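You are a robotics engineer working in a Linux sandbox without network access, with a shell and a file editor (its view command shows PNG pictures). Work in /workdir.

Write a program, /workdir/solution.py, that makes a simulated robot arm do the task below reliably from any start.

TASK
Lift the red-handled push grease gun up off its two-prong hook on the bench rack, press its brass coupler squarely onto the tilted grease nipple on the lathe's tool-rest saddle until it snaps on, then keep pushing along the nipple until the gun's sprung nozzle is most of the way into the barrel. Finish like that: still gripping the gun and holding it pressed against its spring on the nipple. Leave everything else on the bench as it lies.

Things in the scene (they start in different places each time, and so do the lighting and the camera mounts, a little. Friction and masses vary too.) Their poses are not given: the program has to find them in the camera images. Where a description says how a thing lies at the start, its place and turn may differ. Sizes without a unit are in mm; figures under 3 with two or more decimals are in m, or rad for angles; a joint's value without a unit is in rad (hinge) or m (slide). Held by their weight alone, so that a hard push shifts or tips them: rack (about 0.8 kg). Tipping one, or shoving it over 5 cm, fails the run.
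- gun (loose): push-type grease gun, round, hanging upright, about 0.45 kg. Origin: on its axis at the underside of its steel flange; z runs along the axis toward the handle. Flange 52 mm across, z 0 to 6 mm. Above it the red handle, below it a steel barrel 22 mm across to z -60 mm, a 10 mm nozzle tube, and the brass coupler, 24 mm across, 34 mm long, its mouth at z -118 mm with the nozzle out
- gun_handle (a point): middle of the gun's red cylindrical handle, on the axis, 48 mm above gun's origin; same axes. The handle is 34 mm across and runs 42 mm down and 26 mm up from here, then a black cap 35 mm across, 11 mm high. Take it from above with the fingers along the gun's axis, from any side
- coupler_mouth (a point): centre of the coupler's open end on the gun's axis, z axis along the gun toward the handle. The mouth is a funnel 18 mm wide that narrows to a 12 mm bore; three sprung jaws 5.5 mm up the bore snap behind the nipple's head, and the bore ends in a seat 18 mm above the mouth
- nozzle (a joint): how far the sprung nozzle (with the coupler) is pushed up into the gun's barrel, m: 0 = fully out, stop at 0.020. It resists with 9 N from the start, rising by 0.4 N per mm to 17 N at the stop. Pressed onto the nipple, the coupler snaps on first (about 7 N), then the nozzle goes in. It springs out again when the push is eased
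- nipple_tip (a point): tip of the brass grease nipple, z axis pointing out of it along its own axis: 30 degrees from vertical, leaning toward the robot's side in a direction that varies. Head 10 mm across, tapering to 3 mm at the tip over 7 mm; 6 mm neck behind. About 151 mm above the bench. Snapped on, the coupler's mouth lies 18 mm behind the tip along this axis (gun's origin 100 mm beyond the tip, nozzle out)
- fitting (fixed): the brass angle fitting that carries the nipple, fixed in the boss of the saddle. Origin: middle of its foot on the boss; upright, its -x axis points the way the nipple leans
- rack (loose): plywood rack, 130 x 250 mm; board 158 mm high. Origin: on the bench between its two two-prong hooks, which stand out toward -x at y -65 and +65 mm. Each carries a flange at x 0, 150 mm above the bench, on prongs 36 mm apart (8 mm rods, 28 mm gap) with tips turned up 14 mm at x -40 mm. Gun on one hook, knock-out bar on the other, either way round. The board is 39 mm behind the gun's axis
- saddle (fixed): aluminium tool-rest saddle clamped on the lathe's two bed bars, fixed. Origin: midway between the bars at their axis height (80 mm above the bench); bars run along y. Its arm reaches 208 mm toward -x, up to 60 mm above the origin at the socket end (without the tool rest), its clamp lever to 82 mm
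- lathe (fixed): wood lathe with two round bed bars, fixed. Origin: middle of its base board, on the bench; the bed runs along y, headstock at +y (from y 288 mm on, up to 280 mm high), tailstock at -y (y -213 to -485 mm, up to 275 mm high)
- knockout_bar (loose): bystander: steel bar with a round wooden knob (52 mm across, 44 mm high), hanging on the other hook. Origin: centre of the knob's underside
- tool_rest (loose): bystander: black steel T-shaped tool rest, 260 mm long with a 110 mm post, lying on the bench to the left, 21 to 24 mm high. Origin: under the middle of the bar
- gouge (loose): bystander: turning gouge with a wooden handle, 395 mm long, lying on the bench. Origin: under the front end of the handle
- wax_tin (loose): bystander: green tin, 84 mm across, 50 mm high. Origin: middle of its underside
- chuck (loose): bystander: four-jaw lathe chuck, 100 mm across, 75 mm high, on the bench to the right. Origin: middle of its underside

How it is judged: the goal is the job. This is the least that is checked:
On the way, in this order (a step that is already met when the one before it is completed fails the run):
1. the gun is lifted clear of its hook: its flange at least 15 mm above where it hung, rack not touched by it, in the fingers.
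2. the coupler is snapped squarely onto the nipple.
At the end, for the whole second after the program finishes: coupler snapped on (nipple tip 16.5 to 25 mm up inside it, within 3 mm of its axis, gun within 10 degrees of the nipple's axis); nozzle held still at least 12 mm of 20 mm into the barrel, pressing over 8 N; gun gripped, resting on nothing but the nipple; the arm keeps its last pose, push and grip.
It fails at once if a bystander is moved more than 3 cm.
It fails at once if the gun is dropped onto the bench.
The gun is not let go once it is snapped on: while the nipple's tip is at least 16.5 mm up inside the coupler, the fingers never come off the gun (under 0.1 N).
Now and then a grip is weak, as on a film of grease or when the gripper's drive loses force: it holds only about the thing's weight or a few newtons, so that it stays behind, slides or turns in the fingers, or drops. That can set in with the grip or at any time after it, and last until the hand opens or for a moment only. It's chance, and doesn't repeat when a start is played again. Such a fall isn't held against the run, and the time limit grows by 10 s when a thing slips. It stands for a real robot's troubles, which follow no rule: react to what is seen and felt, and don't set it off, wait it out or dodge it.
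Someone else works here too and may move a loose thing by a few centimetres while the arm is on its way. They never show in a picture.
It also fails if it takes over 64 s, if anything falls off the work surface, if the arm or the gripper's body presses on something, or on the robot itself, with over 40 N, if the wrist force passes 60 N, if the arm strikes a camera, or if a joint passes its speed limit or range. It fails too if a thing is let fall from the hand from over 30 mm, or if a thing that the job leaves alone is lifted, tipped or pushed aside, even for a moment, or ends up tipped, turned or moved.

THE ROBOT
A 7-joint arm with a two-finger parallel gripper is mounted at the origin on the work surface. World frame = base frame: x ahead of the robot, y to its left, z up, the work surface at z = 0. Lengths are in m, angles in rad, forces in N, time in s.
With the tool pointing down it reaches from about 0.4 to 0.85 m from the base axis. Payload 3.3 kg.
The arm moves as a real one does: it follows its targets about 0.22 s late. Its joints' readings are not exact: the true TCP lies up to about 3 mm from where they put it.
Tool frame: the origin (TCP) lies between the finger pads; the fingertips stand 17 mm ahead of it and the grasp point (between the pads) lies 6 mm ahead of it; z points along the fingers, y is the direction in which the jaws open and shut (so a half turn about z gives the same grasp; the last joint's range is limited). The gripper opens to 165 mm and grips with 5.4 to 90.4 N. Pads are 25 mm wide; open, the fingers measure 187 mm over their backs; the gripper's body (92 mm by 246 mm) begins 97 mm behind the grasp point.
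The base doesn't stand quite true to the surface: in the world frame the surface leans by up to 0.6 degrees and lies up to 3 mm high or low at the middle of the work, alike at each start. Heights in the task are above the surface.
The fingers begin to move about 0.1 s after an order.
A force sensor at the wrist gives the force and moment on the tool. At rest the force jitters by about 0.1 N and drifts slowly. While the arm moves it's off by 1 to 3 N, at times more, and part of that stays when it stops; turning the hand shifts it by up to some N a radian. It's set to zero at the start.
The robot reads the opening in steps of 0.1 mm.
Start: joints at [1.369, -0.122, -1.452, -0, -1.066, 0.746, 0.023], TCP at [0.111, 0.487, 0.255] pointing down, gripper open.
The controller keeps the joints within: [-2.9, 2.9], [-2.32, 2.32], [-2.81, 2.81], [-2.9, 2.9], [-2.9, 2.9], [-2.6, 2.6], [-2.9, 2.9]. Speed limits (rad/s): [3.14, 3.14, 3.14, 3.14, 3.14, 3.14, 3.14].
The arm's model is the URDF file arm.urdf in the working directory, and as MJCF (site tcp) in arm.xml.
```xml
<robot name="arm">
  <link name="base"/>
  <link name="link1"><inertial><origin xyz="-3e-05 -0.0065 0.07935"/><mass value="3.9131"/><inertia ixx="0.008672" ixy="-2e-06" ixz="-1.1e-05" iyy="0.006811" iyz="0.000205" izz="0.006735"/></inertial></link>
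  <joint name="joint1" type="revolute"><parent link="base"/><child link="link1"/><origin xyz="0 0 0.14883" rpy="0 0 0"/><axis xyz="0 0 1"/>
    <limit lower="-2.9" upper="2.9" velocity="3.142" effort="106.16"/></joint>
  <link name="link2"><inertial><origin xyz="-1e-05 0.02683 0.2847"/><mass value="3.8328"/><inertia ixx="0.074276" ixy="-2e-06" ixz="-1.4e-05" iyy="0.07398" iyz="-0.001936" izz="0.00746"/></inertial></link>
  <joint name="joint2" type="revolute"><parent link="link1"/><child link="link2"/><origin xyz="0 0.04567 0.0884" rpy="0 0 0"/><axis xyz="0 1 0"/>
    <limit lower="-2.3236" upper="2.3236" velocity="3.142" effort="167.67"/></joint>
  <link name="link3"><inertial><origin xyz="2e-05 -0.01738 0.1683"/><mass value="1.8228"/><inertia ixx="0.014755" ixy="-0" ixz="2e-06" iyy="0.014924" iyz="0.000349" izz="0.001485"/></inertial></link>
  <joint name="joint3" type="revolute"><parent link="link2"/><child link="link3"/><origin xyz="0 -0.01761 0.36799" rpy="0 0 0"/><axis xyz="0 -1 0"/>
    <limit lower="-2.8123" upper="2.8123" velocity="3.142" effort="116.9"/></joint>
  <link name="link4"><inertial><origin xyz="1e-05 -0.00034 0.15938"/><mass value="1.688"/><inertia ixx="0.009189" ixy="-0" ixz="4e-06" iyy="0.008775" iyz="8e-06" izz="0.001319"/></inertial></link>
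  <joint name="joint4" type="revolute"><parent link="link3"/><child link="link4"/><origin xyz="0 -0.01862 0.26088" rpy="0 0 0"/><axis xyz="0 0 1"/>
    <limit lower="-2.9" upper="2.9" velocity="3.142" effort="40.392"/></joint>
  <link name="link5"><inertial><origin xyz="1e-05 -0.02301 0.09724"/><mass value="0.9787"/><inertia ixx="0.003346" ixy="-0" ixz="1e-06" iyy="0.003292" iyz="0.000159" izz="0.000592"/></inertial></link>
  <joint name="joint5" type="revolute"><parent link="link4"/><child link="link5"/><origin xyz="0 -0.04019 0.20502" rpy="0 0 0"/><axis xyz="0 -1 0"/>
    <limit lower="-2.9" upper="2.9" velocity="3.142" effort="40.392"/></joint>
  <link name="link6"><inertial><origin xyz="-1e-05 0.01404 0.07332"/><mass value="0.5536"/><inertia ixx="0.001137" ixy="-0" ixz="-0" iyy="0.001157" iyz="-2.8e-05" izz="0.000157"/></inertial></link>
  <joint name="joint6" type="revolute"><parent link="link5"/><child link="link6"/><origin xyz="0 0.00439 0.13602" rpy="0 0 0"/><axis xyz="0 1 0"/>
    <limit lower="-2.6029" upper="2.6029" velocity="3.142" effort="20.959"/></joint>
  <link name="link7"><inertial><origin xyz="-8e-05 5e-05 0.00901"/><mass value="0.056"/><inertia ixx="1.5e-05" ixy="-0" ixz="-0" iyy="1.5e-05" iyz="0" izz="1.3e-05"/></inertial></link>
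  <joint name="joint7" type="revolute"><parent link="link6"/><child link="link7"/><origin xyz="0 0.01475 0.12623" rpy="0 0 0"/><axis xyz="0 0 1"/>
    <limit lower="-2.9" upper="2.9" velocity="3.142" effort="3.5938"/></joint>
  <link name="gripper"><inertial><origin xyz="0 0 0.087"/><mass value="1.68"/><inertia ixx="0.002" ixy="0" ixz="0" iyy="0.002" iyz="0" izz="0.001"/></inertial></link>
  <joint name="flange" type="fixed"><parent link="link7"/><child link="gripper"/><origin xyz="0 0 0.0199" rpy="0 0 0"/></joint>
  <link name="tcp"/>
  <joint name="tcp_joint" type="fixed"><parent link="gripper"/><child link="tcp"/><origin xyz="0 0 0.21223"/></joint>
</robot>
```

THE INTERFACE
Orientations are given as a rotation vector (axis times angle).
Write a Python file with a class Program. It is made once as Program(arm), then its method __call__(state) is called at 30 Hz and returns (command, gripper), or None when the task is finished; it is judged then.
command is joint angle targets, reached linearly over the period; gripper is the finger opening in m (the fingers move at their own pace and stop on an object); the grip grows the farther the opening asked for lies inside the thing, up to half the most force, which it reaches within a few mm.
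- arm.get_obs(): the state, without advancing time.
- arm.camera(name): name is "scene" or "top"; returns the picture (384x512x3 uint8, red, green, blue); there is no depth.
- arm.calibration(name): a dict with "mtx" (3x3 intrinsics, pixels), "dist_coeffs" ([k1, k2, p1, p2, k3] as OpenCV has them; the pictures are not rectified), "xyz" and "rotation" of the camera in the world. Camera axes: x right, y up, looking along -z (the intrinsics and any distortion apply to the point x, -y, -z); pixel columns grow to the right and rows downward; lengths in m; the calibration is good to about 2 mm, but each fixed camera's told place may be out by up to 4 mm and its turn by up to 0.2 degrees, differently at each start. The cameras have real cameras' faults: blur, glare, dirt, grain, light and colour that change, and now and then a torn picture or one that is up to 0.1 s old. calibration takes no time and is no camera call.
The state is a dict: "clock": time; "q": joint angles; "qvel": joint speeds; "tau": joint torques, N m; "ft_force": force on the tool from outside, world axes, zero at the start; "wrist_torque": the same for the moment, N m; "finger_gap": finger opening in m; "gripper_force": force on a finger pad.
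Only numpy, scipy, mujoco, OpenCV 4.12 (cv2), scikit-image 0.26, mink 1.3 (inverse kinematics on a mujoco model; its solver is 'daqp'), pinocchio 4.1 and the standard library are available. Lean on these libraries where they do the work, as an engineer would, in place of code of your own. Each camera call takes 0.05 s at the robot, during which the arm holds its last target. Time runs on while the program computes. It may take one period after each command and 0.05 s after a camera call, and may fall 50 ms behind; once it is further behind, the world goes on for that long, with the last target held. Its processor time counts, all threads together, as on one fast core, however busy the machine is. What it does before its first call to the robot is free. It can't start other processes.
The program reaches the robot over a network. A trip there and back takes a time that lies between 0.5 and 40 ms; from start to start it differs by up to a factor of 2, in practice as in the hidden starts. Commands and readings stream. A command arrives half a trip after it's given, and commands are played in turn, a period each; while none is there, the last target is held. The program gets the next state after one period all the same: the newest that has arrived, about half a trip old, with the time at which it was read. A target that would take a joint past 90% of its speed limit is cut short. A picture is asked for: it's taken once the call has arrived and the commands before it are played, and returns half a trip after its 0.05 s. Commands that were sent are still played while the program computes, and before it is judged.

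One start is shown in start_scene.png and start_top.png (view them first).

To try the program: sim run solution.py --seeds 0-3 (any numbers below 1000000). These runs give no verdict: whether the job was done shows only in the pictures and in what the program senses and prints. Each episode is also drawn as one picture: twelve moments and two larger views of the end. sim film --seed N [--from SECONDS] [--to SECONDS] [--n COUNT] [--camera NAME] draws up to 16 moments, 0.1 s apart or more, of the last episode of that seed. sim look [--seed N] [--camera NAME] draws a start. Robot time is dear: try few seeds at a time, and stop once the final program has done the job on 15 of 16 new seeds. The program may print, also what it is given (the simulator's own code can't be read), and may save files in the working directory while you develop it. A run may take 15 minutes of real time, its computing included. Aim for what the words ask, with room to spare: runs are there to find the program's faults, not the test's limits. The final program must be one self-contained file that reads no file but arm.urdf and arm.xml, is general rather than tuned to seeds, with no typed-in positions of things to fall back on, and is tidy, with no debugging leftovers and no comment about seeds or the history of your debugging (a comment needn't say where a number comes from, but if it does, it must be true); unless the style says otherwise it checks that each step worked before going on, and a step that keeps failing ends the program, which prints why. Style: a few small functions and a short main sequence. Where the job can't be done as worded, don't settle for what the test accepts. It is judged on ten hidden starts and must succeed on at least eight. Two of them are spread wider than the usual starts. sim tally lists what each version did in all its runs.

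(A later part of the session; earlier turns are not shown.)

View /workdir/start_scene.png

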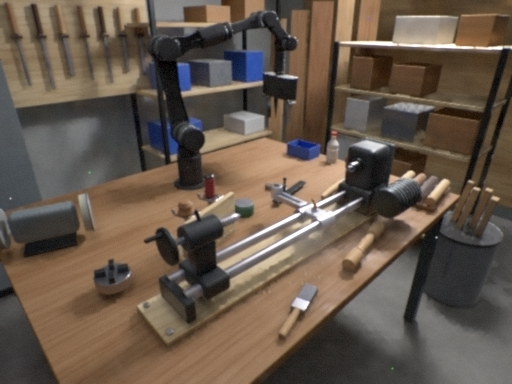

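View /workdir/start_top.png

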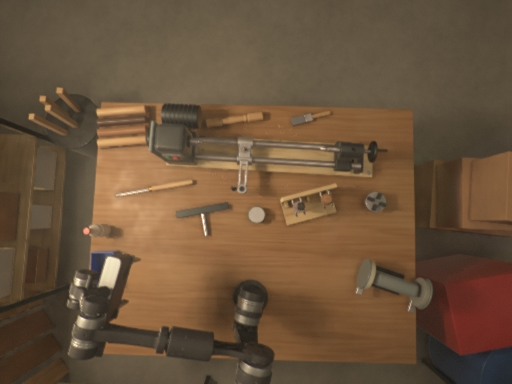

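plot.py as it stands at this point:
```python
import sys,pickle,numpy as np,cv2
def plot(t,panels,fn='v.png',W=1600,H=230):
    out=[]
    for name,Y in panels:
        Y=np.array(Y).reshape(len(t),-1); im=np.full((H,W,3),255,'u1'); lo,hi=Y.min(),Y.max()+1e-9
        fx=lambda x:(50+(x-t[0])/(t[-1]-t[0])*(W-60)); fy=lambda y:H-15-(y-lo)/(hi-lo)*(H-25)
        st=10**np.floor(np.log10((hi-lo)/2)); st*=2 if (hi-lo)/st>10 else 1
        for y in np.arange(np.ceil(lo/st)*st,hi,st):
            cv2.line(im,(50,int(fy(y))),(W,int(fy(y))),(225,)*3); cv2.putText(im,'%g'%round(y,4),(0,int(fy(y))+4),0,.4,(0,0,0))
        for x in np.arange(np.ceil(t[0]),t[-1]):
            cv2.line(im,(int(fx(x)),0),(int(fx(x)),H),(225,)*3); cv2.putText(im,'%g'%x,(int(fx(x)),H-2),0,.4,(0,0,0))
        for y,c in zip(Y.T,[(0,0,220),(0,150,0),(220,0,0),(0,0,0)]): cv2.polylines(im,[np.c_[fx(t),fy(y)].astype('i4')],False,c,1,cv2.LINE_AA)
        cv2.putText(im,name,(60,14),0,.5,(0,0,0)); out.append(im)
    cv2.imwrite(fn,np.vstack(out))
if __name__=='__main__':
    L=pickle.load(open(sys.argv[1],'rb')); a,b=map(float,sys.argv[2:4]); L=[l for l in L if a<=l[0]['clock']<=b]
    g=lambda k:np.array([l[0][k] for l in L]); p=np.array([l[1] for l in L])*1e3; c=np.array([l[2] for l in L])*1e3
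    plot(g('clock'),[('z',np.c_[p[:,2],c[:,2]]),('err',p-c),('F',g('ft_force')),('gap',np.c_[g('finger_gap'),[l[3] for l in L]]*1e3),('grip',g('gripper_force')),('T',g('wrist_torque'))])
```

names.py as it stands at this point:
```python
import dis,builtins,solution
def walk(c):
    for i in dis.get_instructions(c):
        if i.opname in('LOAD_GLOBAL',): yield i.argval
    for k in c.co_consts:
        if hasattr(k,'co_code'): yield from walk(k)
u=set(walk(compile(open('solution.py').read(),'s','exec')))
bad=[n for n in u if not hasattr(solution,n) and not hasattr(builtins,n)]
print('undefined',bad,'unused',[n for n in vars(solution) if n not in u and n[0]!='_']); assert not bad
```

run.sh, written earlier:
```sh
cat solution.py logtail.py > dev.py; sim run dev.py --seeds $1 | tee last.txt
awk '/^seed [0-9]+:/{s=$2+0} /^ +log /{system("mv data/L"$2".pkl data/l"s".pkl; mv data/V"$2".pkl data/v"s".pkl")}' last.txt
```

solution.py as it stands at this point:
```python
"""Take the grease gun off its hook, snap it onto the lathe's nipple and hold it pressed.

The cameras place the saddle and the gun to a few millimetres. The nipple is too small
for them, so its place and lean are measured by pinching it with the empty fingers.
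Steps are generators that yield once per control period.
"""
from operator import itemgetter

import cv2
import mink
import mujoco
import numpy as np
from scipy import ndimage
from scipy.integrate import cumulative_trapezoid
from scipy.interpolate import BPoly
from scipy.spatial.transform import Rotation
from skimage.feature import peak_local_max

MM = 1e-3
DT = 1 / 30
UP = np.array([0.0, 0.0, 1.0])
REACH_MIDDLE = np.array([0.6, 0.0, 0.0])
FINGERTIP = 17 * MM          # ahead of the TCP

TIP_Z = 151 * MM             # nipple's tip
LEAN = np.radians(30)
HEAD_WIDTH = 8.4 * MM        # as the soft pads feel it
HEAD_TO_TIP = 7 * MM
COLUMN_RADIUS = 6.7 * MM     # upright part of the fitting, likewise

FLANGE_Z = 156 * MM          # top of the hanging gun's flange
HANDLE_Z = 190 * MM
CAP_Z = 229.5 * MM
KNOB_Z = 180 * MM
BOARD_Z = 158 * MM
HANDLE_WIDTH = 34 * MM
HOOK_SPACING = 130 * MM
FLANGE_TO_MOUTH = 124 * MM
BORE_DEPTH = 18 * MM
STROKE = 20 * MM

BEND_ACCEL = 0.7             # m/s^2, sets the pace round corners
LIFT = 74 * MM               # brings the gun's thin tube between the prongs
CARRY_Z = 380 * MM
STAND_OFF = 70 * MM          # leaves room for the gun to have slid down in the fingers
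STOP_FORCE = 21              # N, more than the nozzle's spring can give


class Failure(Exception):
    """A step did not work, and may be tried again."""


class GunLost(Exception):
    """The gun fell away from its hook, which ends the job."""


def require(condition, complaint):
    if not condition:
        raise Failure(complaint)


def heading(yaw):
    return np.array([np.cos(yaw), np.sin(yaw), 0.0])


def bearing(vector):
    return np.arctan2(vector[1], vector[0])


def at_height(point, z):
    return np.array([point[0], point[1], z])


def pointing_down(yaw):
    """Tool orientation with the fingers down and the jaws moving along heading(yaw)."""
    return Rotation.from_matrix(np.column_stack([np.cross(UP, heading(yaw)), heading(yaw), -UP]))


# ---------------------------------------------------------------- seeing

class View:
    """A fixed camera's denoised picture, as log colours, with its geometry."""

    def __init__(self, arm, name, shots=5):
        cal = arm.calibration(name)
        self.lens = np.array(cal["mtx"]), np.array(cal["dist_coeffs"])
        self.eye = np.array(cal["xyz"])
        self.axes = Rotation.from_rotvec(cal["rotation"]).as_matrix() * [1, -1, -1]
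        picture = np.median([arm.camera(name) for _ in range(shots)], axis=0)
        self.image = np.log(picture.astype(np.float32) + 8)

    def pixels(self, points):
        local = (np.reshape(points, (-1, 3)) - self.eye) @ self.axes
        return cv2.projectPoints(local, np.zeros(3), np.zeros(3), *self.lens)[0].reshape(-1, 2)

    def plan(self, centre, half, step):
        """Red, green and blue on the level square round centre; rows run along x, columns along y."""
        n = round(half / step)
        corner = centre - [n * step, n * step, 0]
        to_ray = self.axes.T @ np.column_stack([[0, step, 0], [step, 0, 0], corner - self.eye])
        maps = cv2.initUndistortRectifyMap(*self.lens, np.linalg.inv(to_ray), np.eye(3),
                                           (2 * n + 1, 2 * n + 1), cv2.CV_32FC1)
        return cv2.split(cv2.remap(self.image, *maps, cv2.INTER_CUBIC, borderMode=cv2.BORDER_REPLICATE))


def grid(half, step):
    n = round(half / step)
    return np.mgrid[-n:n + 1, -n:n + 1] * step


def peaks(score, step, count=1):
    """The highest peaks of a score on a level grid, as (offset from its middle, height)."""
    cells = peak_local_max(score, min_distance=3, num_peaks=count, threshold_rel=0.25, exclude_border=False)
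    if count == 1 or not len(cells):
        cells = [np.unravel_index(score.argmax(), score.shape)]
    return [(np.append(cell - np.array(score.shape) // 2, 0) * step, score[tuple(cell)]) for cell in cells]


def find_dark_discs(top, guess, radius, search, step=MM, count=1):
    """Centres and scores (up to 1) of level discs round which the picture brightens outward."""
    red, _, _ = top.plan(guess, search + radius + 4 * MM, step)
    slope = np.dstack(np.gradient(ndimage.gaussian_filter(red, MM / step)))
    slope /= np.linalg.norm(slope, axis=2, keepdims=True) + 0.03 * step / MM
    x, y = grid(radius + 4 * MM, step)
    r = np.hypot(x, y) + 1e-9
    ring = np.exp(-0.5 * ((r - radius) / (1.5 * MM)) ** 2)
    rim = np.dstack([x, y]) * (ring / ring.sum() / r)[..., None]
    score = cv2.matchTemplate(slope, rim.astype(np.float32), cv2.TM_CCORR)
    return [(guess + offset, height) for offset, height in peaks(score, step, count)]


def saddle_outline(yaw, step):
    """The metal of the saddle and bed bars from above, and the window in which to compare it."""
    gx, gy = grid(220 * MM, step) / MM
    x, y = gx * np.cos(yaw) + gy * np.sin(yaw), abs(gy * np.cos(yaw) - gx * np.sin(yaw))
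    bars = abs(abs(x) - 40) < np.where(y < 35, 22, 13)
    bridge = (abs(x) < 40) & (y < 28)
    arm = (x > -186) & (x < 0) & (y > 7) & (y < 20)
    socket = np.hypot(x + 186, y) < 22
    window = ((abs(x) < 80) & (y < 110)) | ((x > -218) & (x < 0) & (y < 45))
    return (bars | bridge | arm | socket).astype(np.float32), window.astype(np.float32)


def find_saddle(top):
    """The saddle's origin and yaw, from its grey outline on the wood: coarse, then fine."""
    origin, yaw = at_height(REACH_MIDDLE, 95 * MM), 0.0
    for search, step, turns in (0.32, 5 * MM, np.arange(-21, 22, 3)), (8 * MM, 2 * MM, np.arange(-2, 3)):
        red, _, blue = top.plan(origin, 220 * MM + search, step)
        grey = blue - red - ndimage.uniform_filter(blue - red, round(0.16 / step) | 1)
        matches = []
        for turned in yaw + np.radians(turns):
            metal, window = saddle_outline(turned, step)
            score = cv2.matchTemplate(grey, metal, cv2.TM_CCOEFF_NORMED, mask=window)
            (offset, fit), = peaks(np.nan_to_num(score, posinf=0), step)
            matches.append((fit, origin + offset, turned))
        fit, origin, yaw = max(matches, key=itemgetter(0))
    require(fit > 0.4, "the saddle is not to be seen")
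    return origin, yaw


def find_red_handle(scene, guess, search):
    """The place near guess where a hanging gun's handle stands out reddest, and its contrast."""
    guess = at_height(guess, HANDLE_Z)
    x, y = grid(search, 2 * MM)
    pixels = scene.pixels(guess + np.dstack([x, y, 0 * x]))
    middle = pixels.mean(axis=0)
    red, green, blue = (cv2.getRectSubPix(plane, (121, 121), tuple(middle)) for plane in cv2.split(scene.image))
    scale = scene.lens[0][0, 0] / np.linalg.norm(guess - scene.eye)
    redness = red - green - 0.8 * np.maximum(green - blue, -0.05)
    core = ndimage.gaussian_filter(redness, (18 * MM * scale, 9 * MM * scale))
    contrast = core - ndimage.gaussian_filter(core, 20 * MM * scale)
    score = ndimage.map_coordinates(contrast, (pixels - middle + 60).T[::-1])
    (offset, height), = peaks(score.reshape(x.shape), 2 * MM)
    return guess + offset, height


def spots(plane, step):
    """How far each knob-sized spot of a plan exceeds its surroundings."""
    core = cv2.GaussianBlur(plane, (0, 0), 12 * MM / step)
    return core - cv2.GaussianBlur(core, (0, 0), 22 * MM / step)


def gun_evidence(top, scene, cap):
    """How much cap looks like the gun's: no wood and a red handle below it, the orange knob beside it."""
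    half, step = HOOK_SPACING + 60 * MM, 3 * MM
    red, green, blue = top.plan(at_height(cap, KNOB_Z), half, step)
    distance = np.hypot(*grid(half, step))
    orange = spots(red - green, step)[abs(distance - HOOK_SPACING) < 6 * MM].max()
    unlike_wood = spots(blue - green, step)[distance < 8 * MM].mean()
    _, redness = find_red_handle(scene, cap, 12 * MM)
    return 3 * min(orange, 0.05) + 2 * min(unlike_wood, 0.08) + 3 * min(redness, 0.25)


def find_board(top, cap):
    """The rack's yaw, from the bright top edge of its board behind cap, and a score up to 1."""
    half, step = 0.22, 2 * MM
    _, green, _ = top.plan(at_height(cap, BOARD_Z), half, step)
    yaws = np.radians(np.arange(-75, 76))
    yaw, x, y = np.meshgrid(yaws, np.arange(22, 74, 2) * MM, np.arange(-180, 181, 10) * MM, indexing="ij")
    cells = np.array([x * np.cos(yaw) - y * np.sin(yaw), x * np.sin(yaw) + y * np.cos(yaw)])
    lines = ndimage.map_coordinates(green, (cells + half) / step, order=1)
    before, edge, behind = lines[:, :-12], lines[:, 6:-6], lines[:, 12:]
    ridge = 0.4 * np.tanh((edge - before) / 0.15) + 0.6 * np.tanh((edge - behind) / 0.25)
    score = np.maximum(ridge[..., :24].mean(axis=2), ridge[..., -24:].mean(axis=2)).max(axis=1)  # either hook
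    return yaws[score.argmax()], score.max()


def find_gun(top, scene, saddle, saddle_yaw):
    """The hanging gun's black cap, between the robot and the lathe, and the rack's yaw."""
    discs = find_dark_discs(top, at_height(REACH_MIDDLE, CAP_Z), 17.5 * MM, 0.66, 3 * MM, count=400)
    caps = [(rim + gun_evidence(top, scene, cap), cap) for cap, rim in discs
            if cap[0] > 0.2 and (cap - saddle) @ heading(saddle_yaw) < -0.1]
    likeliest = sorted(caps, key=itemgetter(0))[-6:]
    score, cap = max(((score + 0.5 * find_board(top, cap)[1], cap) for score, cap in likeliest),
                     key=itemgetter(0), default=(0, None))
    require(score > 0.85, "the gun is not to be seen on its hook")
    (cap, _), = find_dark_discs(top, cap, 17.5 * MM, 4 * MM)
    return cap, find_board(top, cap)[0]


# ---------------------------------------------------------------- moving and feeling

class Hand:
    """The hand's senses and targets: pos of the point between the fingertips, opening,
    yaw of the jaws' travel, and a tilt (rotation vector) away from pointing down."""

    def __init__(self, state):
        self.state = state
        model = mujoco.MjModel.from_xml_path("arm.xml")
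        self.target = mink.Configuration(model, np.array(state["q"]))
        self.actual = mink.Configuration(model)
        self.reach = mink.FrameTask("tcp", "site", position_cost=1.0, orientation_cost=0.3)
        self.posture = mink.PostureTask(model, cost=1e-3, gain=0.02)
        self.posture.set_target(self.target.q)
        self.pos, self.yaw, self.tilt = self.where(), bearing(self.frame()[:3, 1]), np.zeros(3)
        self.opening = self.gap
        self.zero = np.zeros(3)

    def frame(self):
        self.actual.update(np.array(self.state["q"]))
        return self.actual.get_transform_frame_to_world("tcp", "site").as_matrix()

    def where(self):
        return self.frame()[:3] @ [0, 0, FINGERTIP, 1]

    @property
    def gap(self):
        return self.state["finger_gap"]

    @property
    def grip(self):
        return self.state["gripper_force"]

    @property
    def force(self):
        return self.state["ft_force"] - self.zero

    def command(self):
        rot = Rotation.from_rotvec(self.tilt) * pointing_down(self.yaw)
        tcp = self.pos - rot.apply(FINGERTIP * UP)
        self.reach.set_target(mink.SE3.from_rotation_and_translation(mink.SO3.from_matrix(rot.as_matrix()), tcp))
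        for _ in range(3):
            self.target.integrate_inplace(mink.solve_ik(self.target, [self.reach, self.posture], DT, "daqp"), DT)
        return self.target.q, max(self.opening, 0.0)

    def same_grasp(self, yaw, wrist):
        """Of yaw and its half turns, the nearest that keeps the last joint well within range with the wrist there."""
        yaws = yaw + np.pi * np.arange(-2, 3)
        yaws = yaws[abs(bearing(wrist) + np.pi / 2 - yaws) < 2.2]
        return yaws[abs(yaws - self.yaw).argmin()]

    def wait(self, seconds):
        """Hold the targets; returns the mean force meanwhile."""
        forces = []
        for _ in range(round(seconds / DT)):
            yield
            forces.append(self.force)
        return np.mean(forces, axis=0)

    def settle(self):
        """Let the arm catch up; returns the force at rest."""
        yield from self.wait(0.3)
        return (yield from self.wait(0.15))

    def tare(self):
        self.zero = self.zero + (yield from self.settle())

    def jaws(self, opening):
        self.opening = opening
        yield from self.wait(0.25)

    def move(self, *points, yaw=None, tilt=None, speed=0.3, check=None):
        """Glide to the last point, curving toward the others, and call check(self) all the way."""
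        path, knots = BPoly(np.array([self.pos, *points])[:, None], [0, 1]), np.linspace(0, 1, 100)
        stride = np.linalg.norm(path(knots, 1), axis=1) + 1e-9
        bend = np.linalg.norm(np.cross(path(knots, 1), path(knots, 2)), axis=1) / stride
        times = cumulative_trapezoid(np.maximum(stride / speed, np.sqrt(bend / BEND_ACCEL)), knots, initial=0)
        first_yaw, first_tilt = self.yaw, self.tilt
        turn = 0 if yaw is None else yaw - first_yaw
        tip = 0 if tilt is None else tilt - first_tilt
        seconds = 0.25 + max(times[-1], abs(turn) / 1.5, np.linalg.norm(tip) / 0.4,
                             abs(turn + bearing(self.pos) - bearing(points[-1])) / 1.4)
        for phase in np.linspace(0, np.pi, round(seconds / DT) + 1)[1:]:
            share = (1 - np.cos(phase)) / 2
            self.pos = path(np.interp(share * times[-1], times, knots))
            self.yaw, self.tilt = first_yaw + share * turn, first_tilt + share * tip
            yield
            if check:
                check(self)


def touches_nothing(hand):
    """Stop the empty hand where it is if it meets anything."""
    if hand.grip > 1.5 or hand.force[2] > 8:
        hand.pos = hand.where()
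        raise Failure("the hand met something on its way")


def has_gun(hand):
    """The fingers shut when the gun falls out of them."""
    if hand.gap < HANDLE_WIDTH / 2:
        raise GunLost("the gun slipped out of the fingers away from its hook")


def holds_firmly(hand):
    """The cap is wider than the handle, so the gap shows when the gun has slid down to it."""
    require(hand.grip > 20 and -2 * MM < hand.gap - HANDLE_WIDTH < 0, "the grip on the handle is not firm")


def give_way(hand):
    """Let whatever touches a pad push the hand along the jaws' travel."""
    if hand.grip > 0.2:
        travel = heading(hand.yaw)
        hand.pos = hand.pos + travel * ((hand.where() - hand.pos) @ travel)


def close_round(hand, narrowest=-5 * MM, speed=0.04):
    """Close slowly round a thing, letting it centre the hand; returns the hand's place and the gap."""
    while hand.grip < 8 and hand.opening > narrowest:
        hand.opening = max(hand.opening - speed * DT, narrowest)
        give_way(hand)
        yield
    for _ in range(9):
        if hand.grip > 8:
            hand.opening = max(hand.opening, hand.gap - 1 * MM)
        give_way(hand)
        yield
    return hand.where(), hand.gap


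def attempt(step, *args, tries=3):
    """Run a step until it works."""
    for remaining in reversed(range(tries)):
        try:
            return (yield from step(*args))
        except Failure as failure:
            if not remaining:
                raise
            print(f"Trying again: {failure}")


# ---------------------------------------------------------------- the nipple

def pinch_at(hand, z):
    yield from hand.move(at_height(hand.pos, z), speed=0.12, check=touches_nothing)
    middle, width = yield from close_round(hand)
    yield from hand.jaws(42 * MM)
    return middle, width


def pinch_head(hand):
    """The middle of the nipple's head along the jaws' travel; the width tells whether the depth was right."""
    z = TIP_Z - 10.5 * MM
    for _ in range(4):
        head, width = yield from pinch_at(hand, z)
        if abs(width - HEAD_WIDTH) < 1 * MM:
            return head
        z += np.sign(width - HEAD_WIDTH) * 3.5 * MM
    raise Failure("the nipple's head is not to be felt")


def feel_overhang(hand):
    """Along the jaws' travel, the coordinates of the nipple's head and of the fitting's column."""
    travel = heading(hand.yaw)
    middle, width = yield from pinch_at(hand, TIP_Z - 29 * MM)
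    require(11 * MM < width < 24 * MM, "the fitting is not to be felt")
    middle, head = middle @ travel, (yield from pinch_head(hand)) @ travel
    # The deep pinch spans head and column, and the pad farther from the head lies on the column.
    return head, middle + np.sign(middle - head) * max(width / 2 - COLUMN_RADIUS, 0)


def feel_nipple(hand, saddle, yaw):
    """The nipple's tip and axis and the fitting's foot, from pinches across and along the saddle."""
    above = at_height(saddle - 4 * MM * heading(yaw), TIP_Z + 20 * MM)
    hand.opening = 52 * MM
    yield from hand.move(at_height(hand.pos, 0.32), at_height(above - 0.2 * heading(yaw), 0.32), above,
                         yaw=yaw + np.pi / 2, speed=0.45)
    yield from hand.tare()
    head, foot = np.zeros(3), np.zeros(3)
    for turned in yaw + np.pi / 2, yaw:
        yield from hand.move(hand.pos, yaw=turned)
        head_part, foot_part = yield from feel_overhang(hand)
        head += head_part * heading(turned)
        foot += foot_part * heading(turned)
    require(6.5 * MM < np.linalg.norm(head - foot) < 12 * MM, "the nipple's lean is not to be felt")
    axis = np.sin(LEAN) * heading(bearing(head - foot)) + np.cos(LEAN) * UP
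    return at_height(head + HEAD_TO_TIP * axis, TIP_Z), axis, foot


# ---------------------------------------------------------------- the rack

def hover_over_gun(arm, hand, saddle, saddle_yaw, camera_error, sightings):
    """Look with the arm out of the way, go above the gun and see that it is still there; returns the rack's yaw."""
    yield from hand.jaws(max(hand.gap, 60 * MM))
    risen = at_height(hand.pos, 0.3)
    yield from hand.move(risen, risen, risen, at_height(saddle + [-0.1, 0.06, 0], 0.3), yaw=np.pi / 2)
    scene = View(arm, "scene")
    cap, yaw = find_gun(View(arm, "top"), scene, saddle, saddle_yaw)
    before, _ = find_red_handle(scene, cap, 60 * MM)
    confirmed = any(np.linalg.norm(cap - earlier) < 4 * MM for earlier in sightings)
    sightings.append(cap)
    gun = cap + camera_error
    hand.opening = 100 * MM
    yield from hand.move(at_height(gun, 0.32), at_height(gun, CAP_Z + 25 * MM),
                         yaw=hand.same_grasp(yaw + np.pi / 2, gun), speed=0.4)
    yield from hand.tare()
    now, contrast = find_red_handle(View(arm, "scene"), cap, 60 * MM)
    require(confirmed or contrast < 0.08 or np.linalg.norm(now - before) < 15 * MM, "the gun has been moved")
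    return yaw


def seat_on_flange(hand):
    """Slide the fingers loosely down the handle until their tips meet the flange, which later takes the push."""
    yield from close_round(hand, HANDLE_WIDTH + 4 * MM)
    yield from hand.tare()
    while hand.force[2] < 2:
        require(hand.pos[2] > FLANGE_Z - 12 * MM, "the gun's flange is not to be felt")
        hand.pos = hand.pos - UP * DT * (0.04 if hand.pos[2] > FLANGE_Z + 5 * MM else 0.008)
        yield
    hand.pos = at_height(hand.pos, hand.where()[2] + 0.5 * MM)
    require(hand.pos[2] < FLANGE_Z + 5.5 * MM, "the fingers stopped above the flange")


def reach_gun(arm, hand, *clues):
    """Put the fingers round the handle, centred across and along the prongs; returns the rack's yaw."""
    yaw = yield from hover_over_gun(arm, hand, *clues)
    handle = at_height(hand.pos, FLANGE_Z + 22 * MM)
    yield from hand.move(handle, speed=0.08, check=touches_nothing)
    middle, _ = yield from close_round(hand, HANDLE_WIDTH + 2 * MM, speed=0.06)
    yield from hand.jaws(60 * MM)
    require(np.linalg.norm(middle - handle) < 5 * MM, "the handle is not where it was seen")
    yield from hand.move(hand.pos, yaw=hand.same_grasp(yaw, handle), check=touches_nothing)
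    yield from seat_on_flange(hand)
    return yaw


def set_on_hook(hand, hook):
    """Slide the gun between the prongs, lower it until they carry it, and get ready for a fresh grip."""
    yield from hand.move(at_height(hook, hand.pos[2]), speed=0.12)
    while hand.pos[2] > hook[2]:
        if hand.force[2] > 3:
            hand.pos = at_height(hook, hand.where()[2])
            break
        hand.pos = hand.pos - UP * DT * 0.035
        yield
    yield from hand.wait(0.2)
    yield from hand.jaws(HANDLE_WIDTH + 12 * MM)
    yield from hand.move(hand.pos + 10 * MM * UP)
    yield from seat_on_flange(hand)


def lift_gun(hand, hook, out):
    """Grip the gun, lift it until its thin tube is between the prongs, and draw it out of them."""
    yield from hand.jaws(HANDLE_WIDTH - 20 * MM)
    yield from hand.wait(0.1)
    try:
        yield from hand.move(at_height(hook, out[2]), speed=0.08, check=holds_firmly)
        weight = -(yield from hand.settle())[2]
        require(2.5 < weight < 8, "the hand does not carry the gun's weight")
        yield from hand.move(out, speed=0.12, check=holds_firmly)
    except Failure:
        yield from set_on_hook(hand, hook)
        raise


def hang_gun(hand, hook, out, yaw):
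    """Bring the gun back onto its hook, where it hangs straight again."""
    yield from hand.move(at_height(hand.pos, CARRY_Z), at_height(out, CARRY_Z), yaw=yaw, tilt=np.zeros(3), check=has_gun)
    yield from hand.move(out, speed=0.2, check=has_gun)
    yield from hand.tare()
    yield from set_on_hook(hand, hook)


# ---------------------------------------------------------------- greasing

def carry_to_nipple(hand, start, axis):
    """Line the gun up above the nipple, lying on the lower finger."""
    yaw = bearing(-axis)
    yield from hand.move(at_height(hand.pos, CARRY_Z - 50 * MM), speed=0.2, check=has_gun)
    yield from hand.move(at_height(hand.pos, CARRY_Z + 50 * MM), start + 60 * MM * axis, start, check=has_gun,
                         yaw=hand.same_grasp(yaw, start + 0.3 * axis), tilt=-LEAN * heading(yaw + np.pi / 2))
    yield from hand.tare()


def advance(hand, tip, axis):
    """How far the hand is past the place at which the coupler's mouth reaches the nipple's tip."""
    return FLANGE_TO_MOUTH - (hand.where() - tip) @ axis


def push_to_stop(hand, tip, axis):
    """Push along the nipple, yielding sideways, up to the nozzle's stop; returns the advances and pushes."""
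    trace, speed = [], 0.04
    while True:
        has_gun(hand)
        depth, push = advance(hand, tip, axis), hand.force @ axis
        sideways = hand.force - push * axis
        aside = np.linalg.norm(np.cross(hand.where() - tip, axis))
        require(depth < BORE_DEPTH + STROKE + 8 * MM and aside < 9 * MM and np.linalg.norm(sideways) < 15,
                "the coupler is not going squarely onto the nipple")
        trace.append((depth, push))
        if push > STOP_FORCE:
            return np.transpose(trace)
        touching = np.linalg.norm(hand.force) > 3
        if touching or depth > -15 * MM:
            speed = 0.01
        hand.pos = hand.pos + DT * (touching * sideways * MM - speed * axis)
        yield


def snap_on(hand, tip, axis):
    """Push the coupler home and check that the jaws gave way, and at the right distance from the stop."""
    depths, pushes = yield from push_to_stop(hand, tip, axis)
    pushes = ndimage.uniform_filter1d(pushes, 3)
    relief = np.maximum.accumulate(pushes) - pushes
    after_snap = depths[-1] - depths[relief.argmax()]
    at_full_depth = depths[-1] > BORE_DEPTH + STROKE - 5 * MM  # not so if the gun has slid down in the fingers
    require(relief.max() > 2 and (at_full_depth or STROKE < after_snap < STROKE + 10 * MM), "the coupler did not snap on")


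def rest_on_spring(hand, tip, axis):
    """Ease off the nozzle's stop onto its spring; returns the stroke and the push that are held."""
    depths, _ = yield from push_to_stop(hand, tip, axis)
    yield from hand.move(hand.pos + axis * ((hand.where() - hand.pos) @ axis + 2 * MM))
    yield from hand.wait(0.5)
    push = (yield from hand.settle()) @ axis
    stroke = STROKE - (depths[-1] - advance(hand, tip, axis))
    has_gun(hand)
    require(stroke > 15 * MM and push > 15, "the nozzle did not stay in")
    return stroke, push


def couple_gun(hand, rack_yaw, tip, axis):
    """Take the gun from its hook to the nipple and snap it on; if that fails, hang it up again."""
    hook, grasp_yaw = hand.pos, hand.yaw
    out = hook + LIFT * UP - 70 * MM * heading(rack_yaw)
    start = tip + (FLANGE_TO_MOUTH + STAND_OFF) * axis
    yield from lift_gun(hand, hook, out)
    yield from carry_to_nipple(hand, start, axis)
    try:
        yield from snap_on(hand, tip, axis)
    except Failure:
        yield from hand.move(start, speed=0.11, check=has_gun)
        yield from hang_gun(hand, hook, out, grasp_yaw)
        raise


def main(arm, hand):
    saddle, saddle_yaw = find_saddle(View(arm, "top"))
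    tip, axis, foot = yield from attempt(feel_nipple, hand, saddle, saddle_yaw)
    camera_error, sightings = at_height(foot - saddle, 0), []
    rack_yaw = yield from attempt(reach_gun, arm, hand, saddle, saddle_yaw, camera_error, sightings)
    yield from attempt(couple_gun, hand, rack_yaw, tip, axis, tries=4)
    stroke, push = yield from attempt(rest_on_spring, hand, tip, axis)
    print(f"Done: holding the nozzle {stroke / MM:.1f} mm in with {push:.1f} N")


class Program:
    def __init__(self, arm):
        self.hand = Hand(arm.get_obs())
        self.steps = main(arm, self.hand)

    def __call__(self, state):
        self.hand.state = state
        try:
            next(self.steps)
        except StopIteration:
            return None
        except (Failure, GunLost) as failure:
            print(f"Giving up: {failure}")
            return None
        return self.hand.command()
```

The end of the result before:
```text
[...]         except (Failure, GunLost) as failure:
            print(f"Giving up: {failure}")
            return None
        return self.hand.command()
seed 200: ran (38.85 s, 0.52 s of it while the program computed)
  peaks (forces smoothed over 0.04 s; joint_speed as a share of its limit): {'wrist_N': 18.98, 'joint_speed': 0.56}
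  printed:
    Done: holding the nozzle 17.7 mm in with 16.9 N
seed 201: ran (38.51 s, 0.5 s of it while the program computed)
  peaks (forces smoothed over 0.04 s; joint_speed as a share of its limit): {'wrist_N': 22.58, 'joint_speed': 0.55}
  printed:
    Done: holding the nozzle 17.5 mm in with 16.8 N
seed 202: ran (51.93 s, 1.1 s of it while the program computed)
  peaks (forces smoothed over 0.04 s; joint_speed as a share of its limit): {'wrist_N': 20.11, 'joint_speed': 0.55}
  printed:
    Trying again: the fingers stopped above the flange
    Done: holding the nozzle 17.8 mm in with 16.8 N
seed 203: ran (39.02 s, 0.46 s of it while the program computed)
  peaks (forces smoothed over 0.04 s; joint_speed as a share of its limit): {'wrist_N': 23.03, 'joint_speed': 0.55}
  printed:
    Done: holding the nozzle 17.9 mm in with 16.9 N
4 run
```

```bash
cd /workdir; f=$(sim film --seed 202 --from 15 --to 26 --n 6 | cut -d' ' -f2); cp $f v2.png; bash run.sh 202; python plot.py data/l202.pkl 17 27
```

View /workdir/v.png

View /workdir/v2.png

```text
seed 202: ran (39.28 s, 0.58 s of it while the program computed)
  peaks (forces smoothed over 0.04 s; joint_speed as a share of its limit): {'wrist_N': 21.1, 'joint_speed': 0.55}
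  printed:
    Done: holding the nozzle 17.7 mm in with 16.5 N
    log 3757656
seed 202 drawn, picture: /workdir/pics/film_36_202.png
1 run
```

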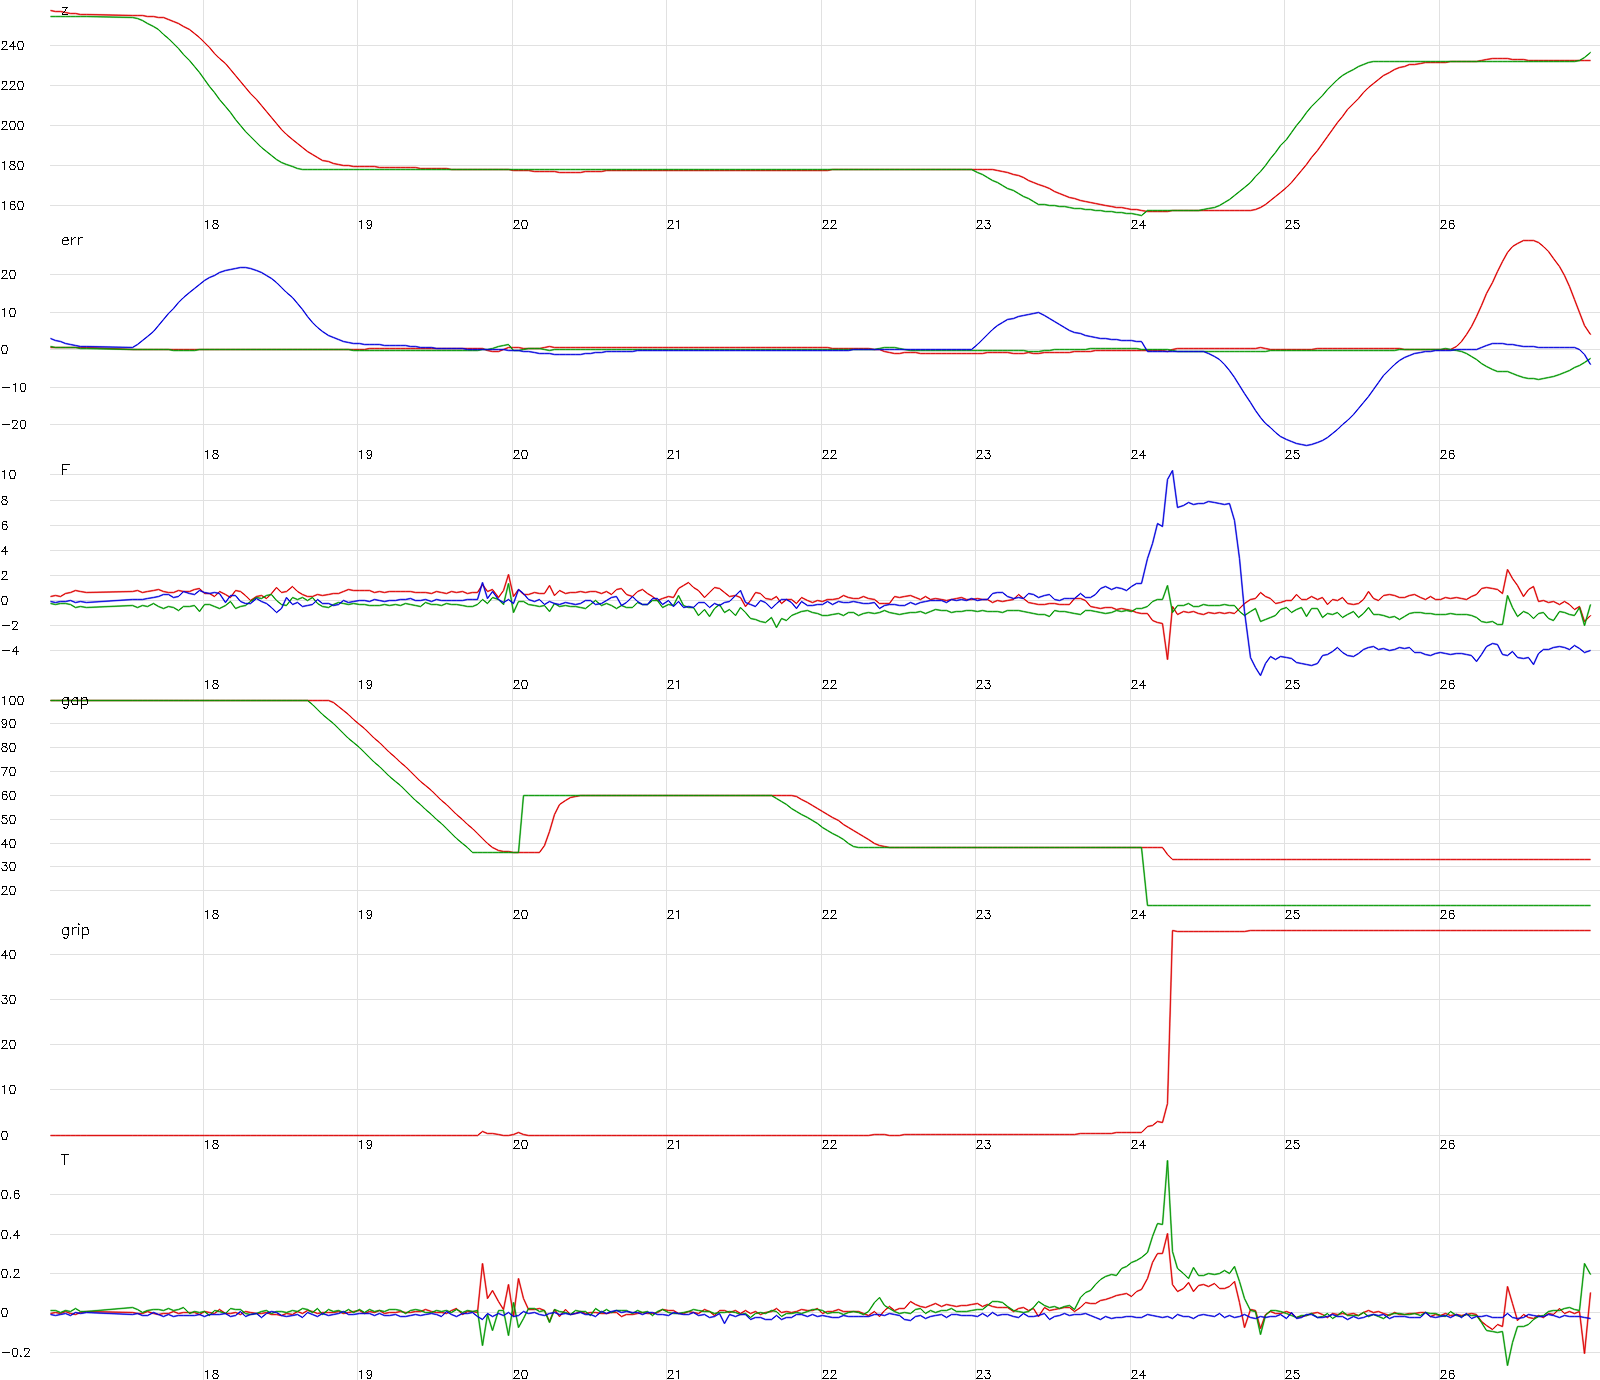

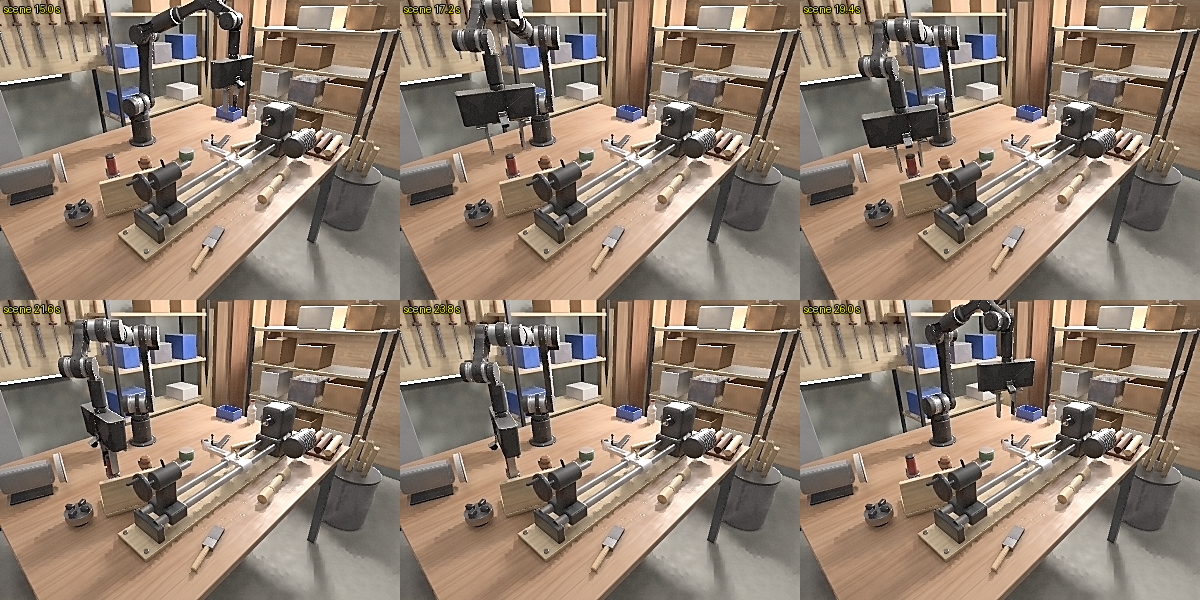

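```bash
cd /workdir; sed -i 's/while hand.force\[2\] < 2:/while hand.force[2] < 4:/' solution.py; python names.py && sim run solution.py --seeds 300-307 | tee f1.txt | grep -v printed
```

```text
undefined [] unused ['Program']
seed 300: ran (39.49 s, 0.58 s of it while the program computed)
  peaks (forces smoothed over 0.04 s; joint_speed as a share of its limit): {'wrist_N': 22.35, 'joint_speed': 0.56}
    Done: holding the nozzle 17.7 mm in with 16.8 N
seed 301: ran (38.63 s, 0.61 s of it while the program computed)
  peaks (forces smoothed over 0.04 s; joint_speed as a share of its limit): {'wrist_N': 21.84, 'joint_speed': 0.56}
    Done: holding the nozzle 17.2 mm in with 16.8 N
seed 302: ran (39.33 s, 0.51 s of it while the program computed)
  peaks (forces smoothed over 0.04 s; joint_speed as a share of its limit): {'wrist_N': 21.88, 'joint_speed': 0.56}
    Done: holding the nozzle 17.4 mm in with 16.8 N
seed 303: ran (38.77 s, 0.62 s of it while the program computed)
  peaks (forces smoothed over 0.04 s; joint_speed as a share of its limit): {'wrist_N': 20.4, 'joint_speed': 0.56}
    Done: holding the nozzle 17.9 mm in with 16.8 N
seed 304: ran (40.04 s, 0.55 s of it while the program computed)
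  peaks (forces smoothed over 0.04 s; joint_speed as a share of its limit): {'wrist_N': 21.84, 'joint_speed': 0.56}
    Done: holding the nozzle 17.6 mm in with 16.7 N
seed 305: ran (39.76 s, 0.5 s of it while the program computed)
  peaks (forces smoothed over 0.04 s; joint_speed as a share of its limit): {'wrist_N': 21.72, 'joint_speed': 0.56}
    Done: holding the nozzle 18.1 mm in with 16.7 N
seed 306: ran (40.03 s, 0.68 s of it while the program computed)
  peaks (forces smoothed over 0.04 s; joint_speed as a share of its limit): {'wrist_N': 20.12, 'joint_speed': 0.62}
    Done: holding the nozzle 17.7 mm in with 17.1 N
seed 307: ran (39.41 s, 0.59 s of it while the program computed)
  peaks (forces smoothed over 0.04 s; joint_speed as a share of its limit): {'wrist_N': 20.63, 'joint_speed': 0.56}
    Done: holding the nozzle 17.6 mm in with 16.9 N
seed 300 drawn, picture: /workdir/pics/film_44_300.png
seed 301 drawn, picture: /workdir/pics/film_44_301.png
seed 302 drawn, picture: /workdir/pics/film_44_302.png
seed 303 drawn, picture: /workdir/pics/film_44_303.png
seed 304 drawn, picture: /workdir/pics/film_44_304.png
seed 305 drawn, picture: /workdir/pics/film_44_305.png
seed 306 drawn, picture: /workdir/pics/film_44_306.png
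seed 307 drawn, picture: /workdir/pics/film_44_307.png
8 run
```

```bash
cd /workdir; sim run solution.py --seeds 308-315 | tee f2.txt | grep -v -e printed -e drawn; sim tally | tail -4; python -c "
import cv2,re,numpy as np
F=re.findall(r'picture: (\S+)',open('f1.txt').read()+open('f2.txt').read())
T=[cv2.imread(f)[745:1045,680:1080] for f in F]
cv2.imwrite('v.png',np.vstack([np.hstack(T[j:j+4]) for j in range(0,16,4)]))"
```

View /workdir/v.png

```text
seed 308: ran (38.47 s, 0.59 s of it while the program computed)
  peaks (forces smoothed over 0.04 s; joint_speed as a share of its limit): {'wrist_N': 20.22, 'joint_speed': 0.57}
    Done: holding the nozzle 17.5 mm in with 16.9 N
seed 309: ran (38.81 s, 0.48 s of it while the program computed)
  peaks (forces smoothed over 0.04 s; joint_speed as a share of its limit): {'wrist_N': 20.65, 'joint_speed': 0.55}
    Done: holding the nozzle 17.5 mm in with 16.7 N
seed 310: ran (39.63 s, 0.67 s of it while the program computed)
  peaks (forces smoothed over 0.04 s; joint_speed as a share of its limit): {'wrist_N': 21.44, 'joint_speed': 0.55}
    Done: holding the nozzle 17.4 mm in with 16.7 N
seed 311: ran (38.93 s, 0.5 s of it while the program computed)
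  peaks (forces smoothed over 0.04 s; joint_speed as a share of its limit): {'wrist_N': 21.54, 'joint_speed': 0.55}
    Done: holding the nozzle 17.6 mm in with 16.7 N
seed 312: ran (38.76 s, 0.57 s of it while the program computed)
  peaks (forces smoothed over 0.04 s; joint_speed as a share of its limit): {'wrist_N': 21.46, 'joint_speed': 0.57}
    Done: holding the nozzle 17.6 mm in with 16.9 N
seed 313: ran (42.65 s, 0.56 s of it while the program computed)
  peaks (forces smoothed over 0.04 s; joint_speed as a share of its limit): {'wrist_N': 21.64, 'joint_speed': 0.57}
    Trying again: the grip on the handle is not firm
    Done: holding the nozzle 17.5 mm in with 16.8 N
seed 314: ran (38.53 s, 0.53 s of it while the program computed)
  peaks (forces smoothed over 0.04 s; joint_speed as a share of its limit): {'wrist_N': 21.37, 'joint_speed': 0.55}
    Done: holding the nozzle 17.3 mm in with 16.5 N
seed 315: ran (39.48 s, 0.55 s of it while the program computed)
  peaks (forces smoothed over 0.04 s; joint_speed as a share of its limit): {'wrist_N': 22.24, 'joint_speed': 0.55}
    Done: holding the nozzle 17.3 mm in with 16.8 N
8 run
version 13, dev.py: 1 runs, on seeds 15; peak wrist force 21 N, highest fall 0 mm, largest shift of a thing to be left alone 0 mm
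version 14, solution.py: 4 runs, on seeds 200-203; peak wrist force 23 N, highest fall 0 mm, largest shift of a thing to be left alone 1 mm
version 15, dev.py: 1 runs, on seeds 202; peak wrist force 21 N, highest fall 0 mm, largest shift of a thing to be left alone 1 mm
version 16, solution.py as it stands: 16 runs, on seeds 300-315; peak wrist force 22 N, highest fall 0 mm, largest shift of a thing to be left alone 2 mm
```

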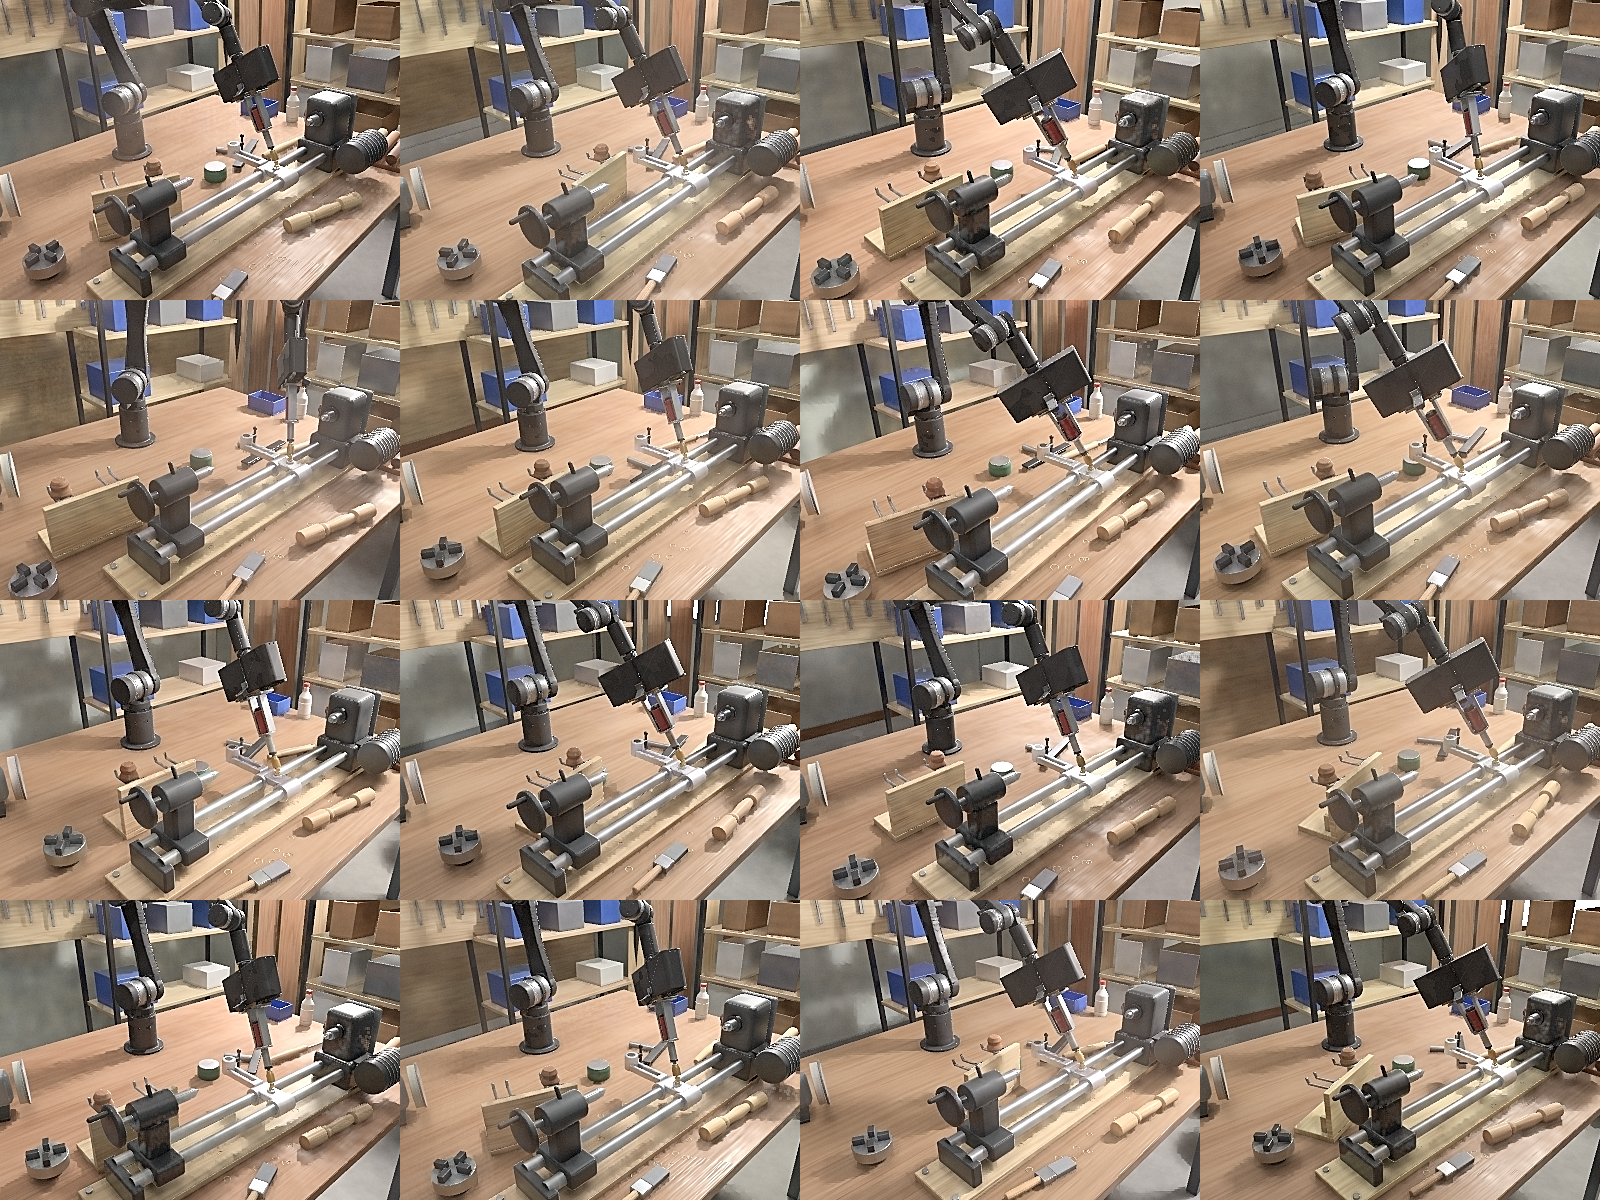

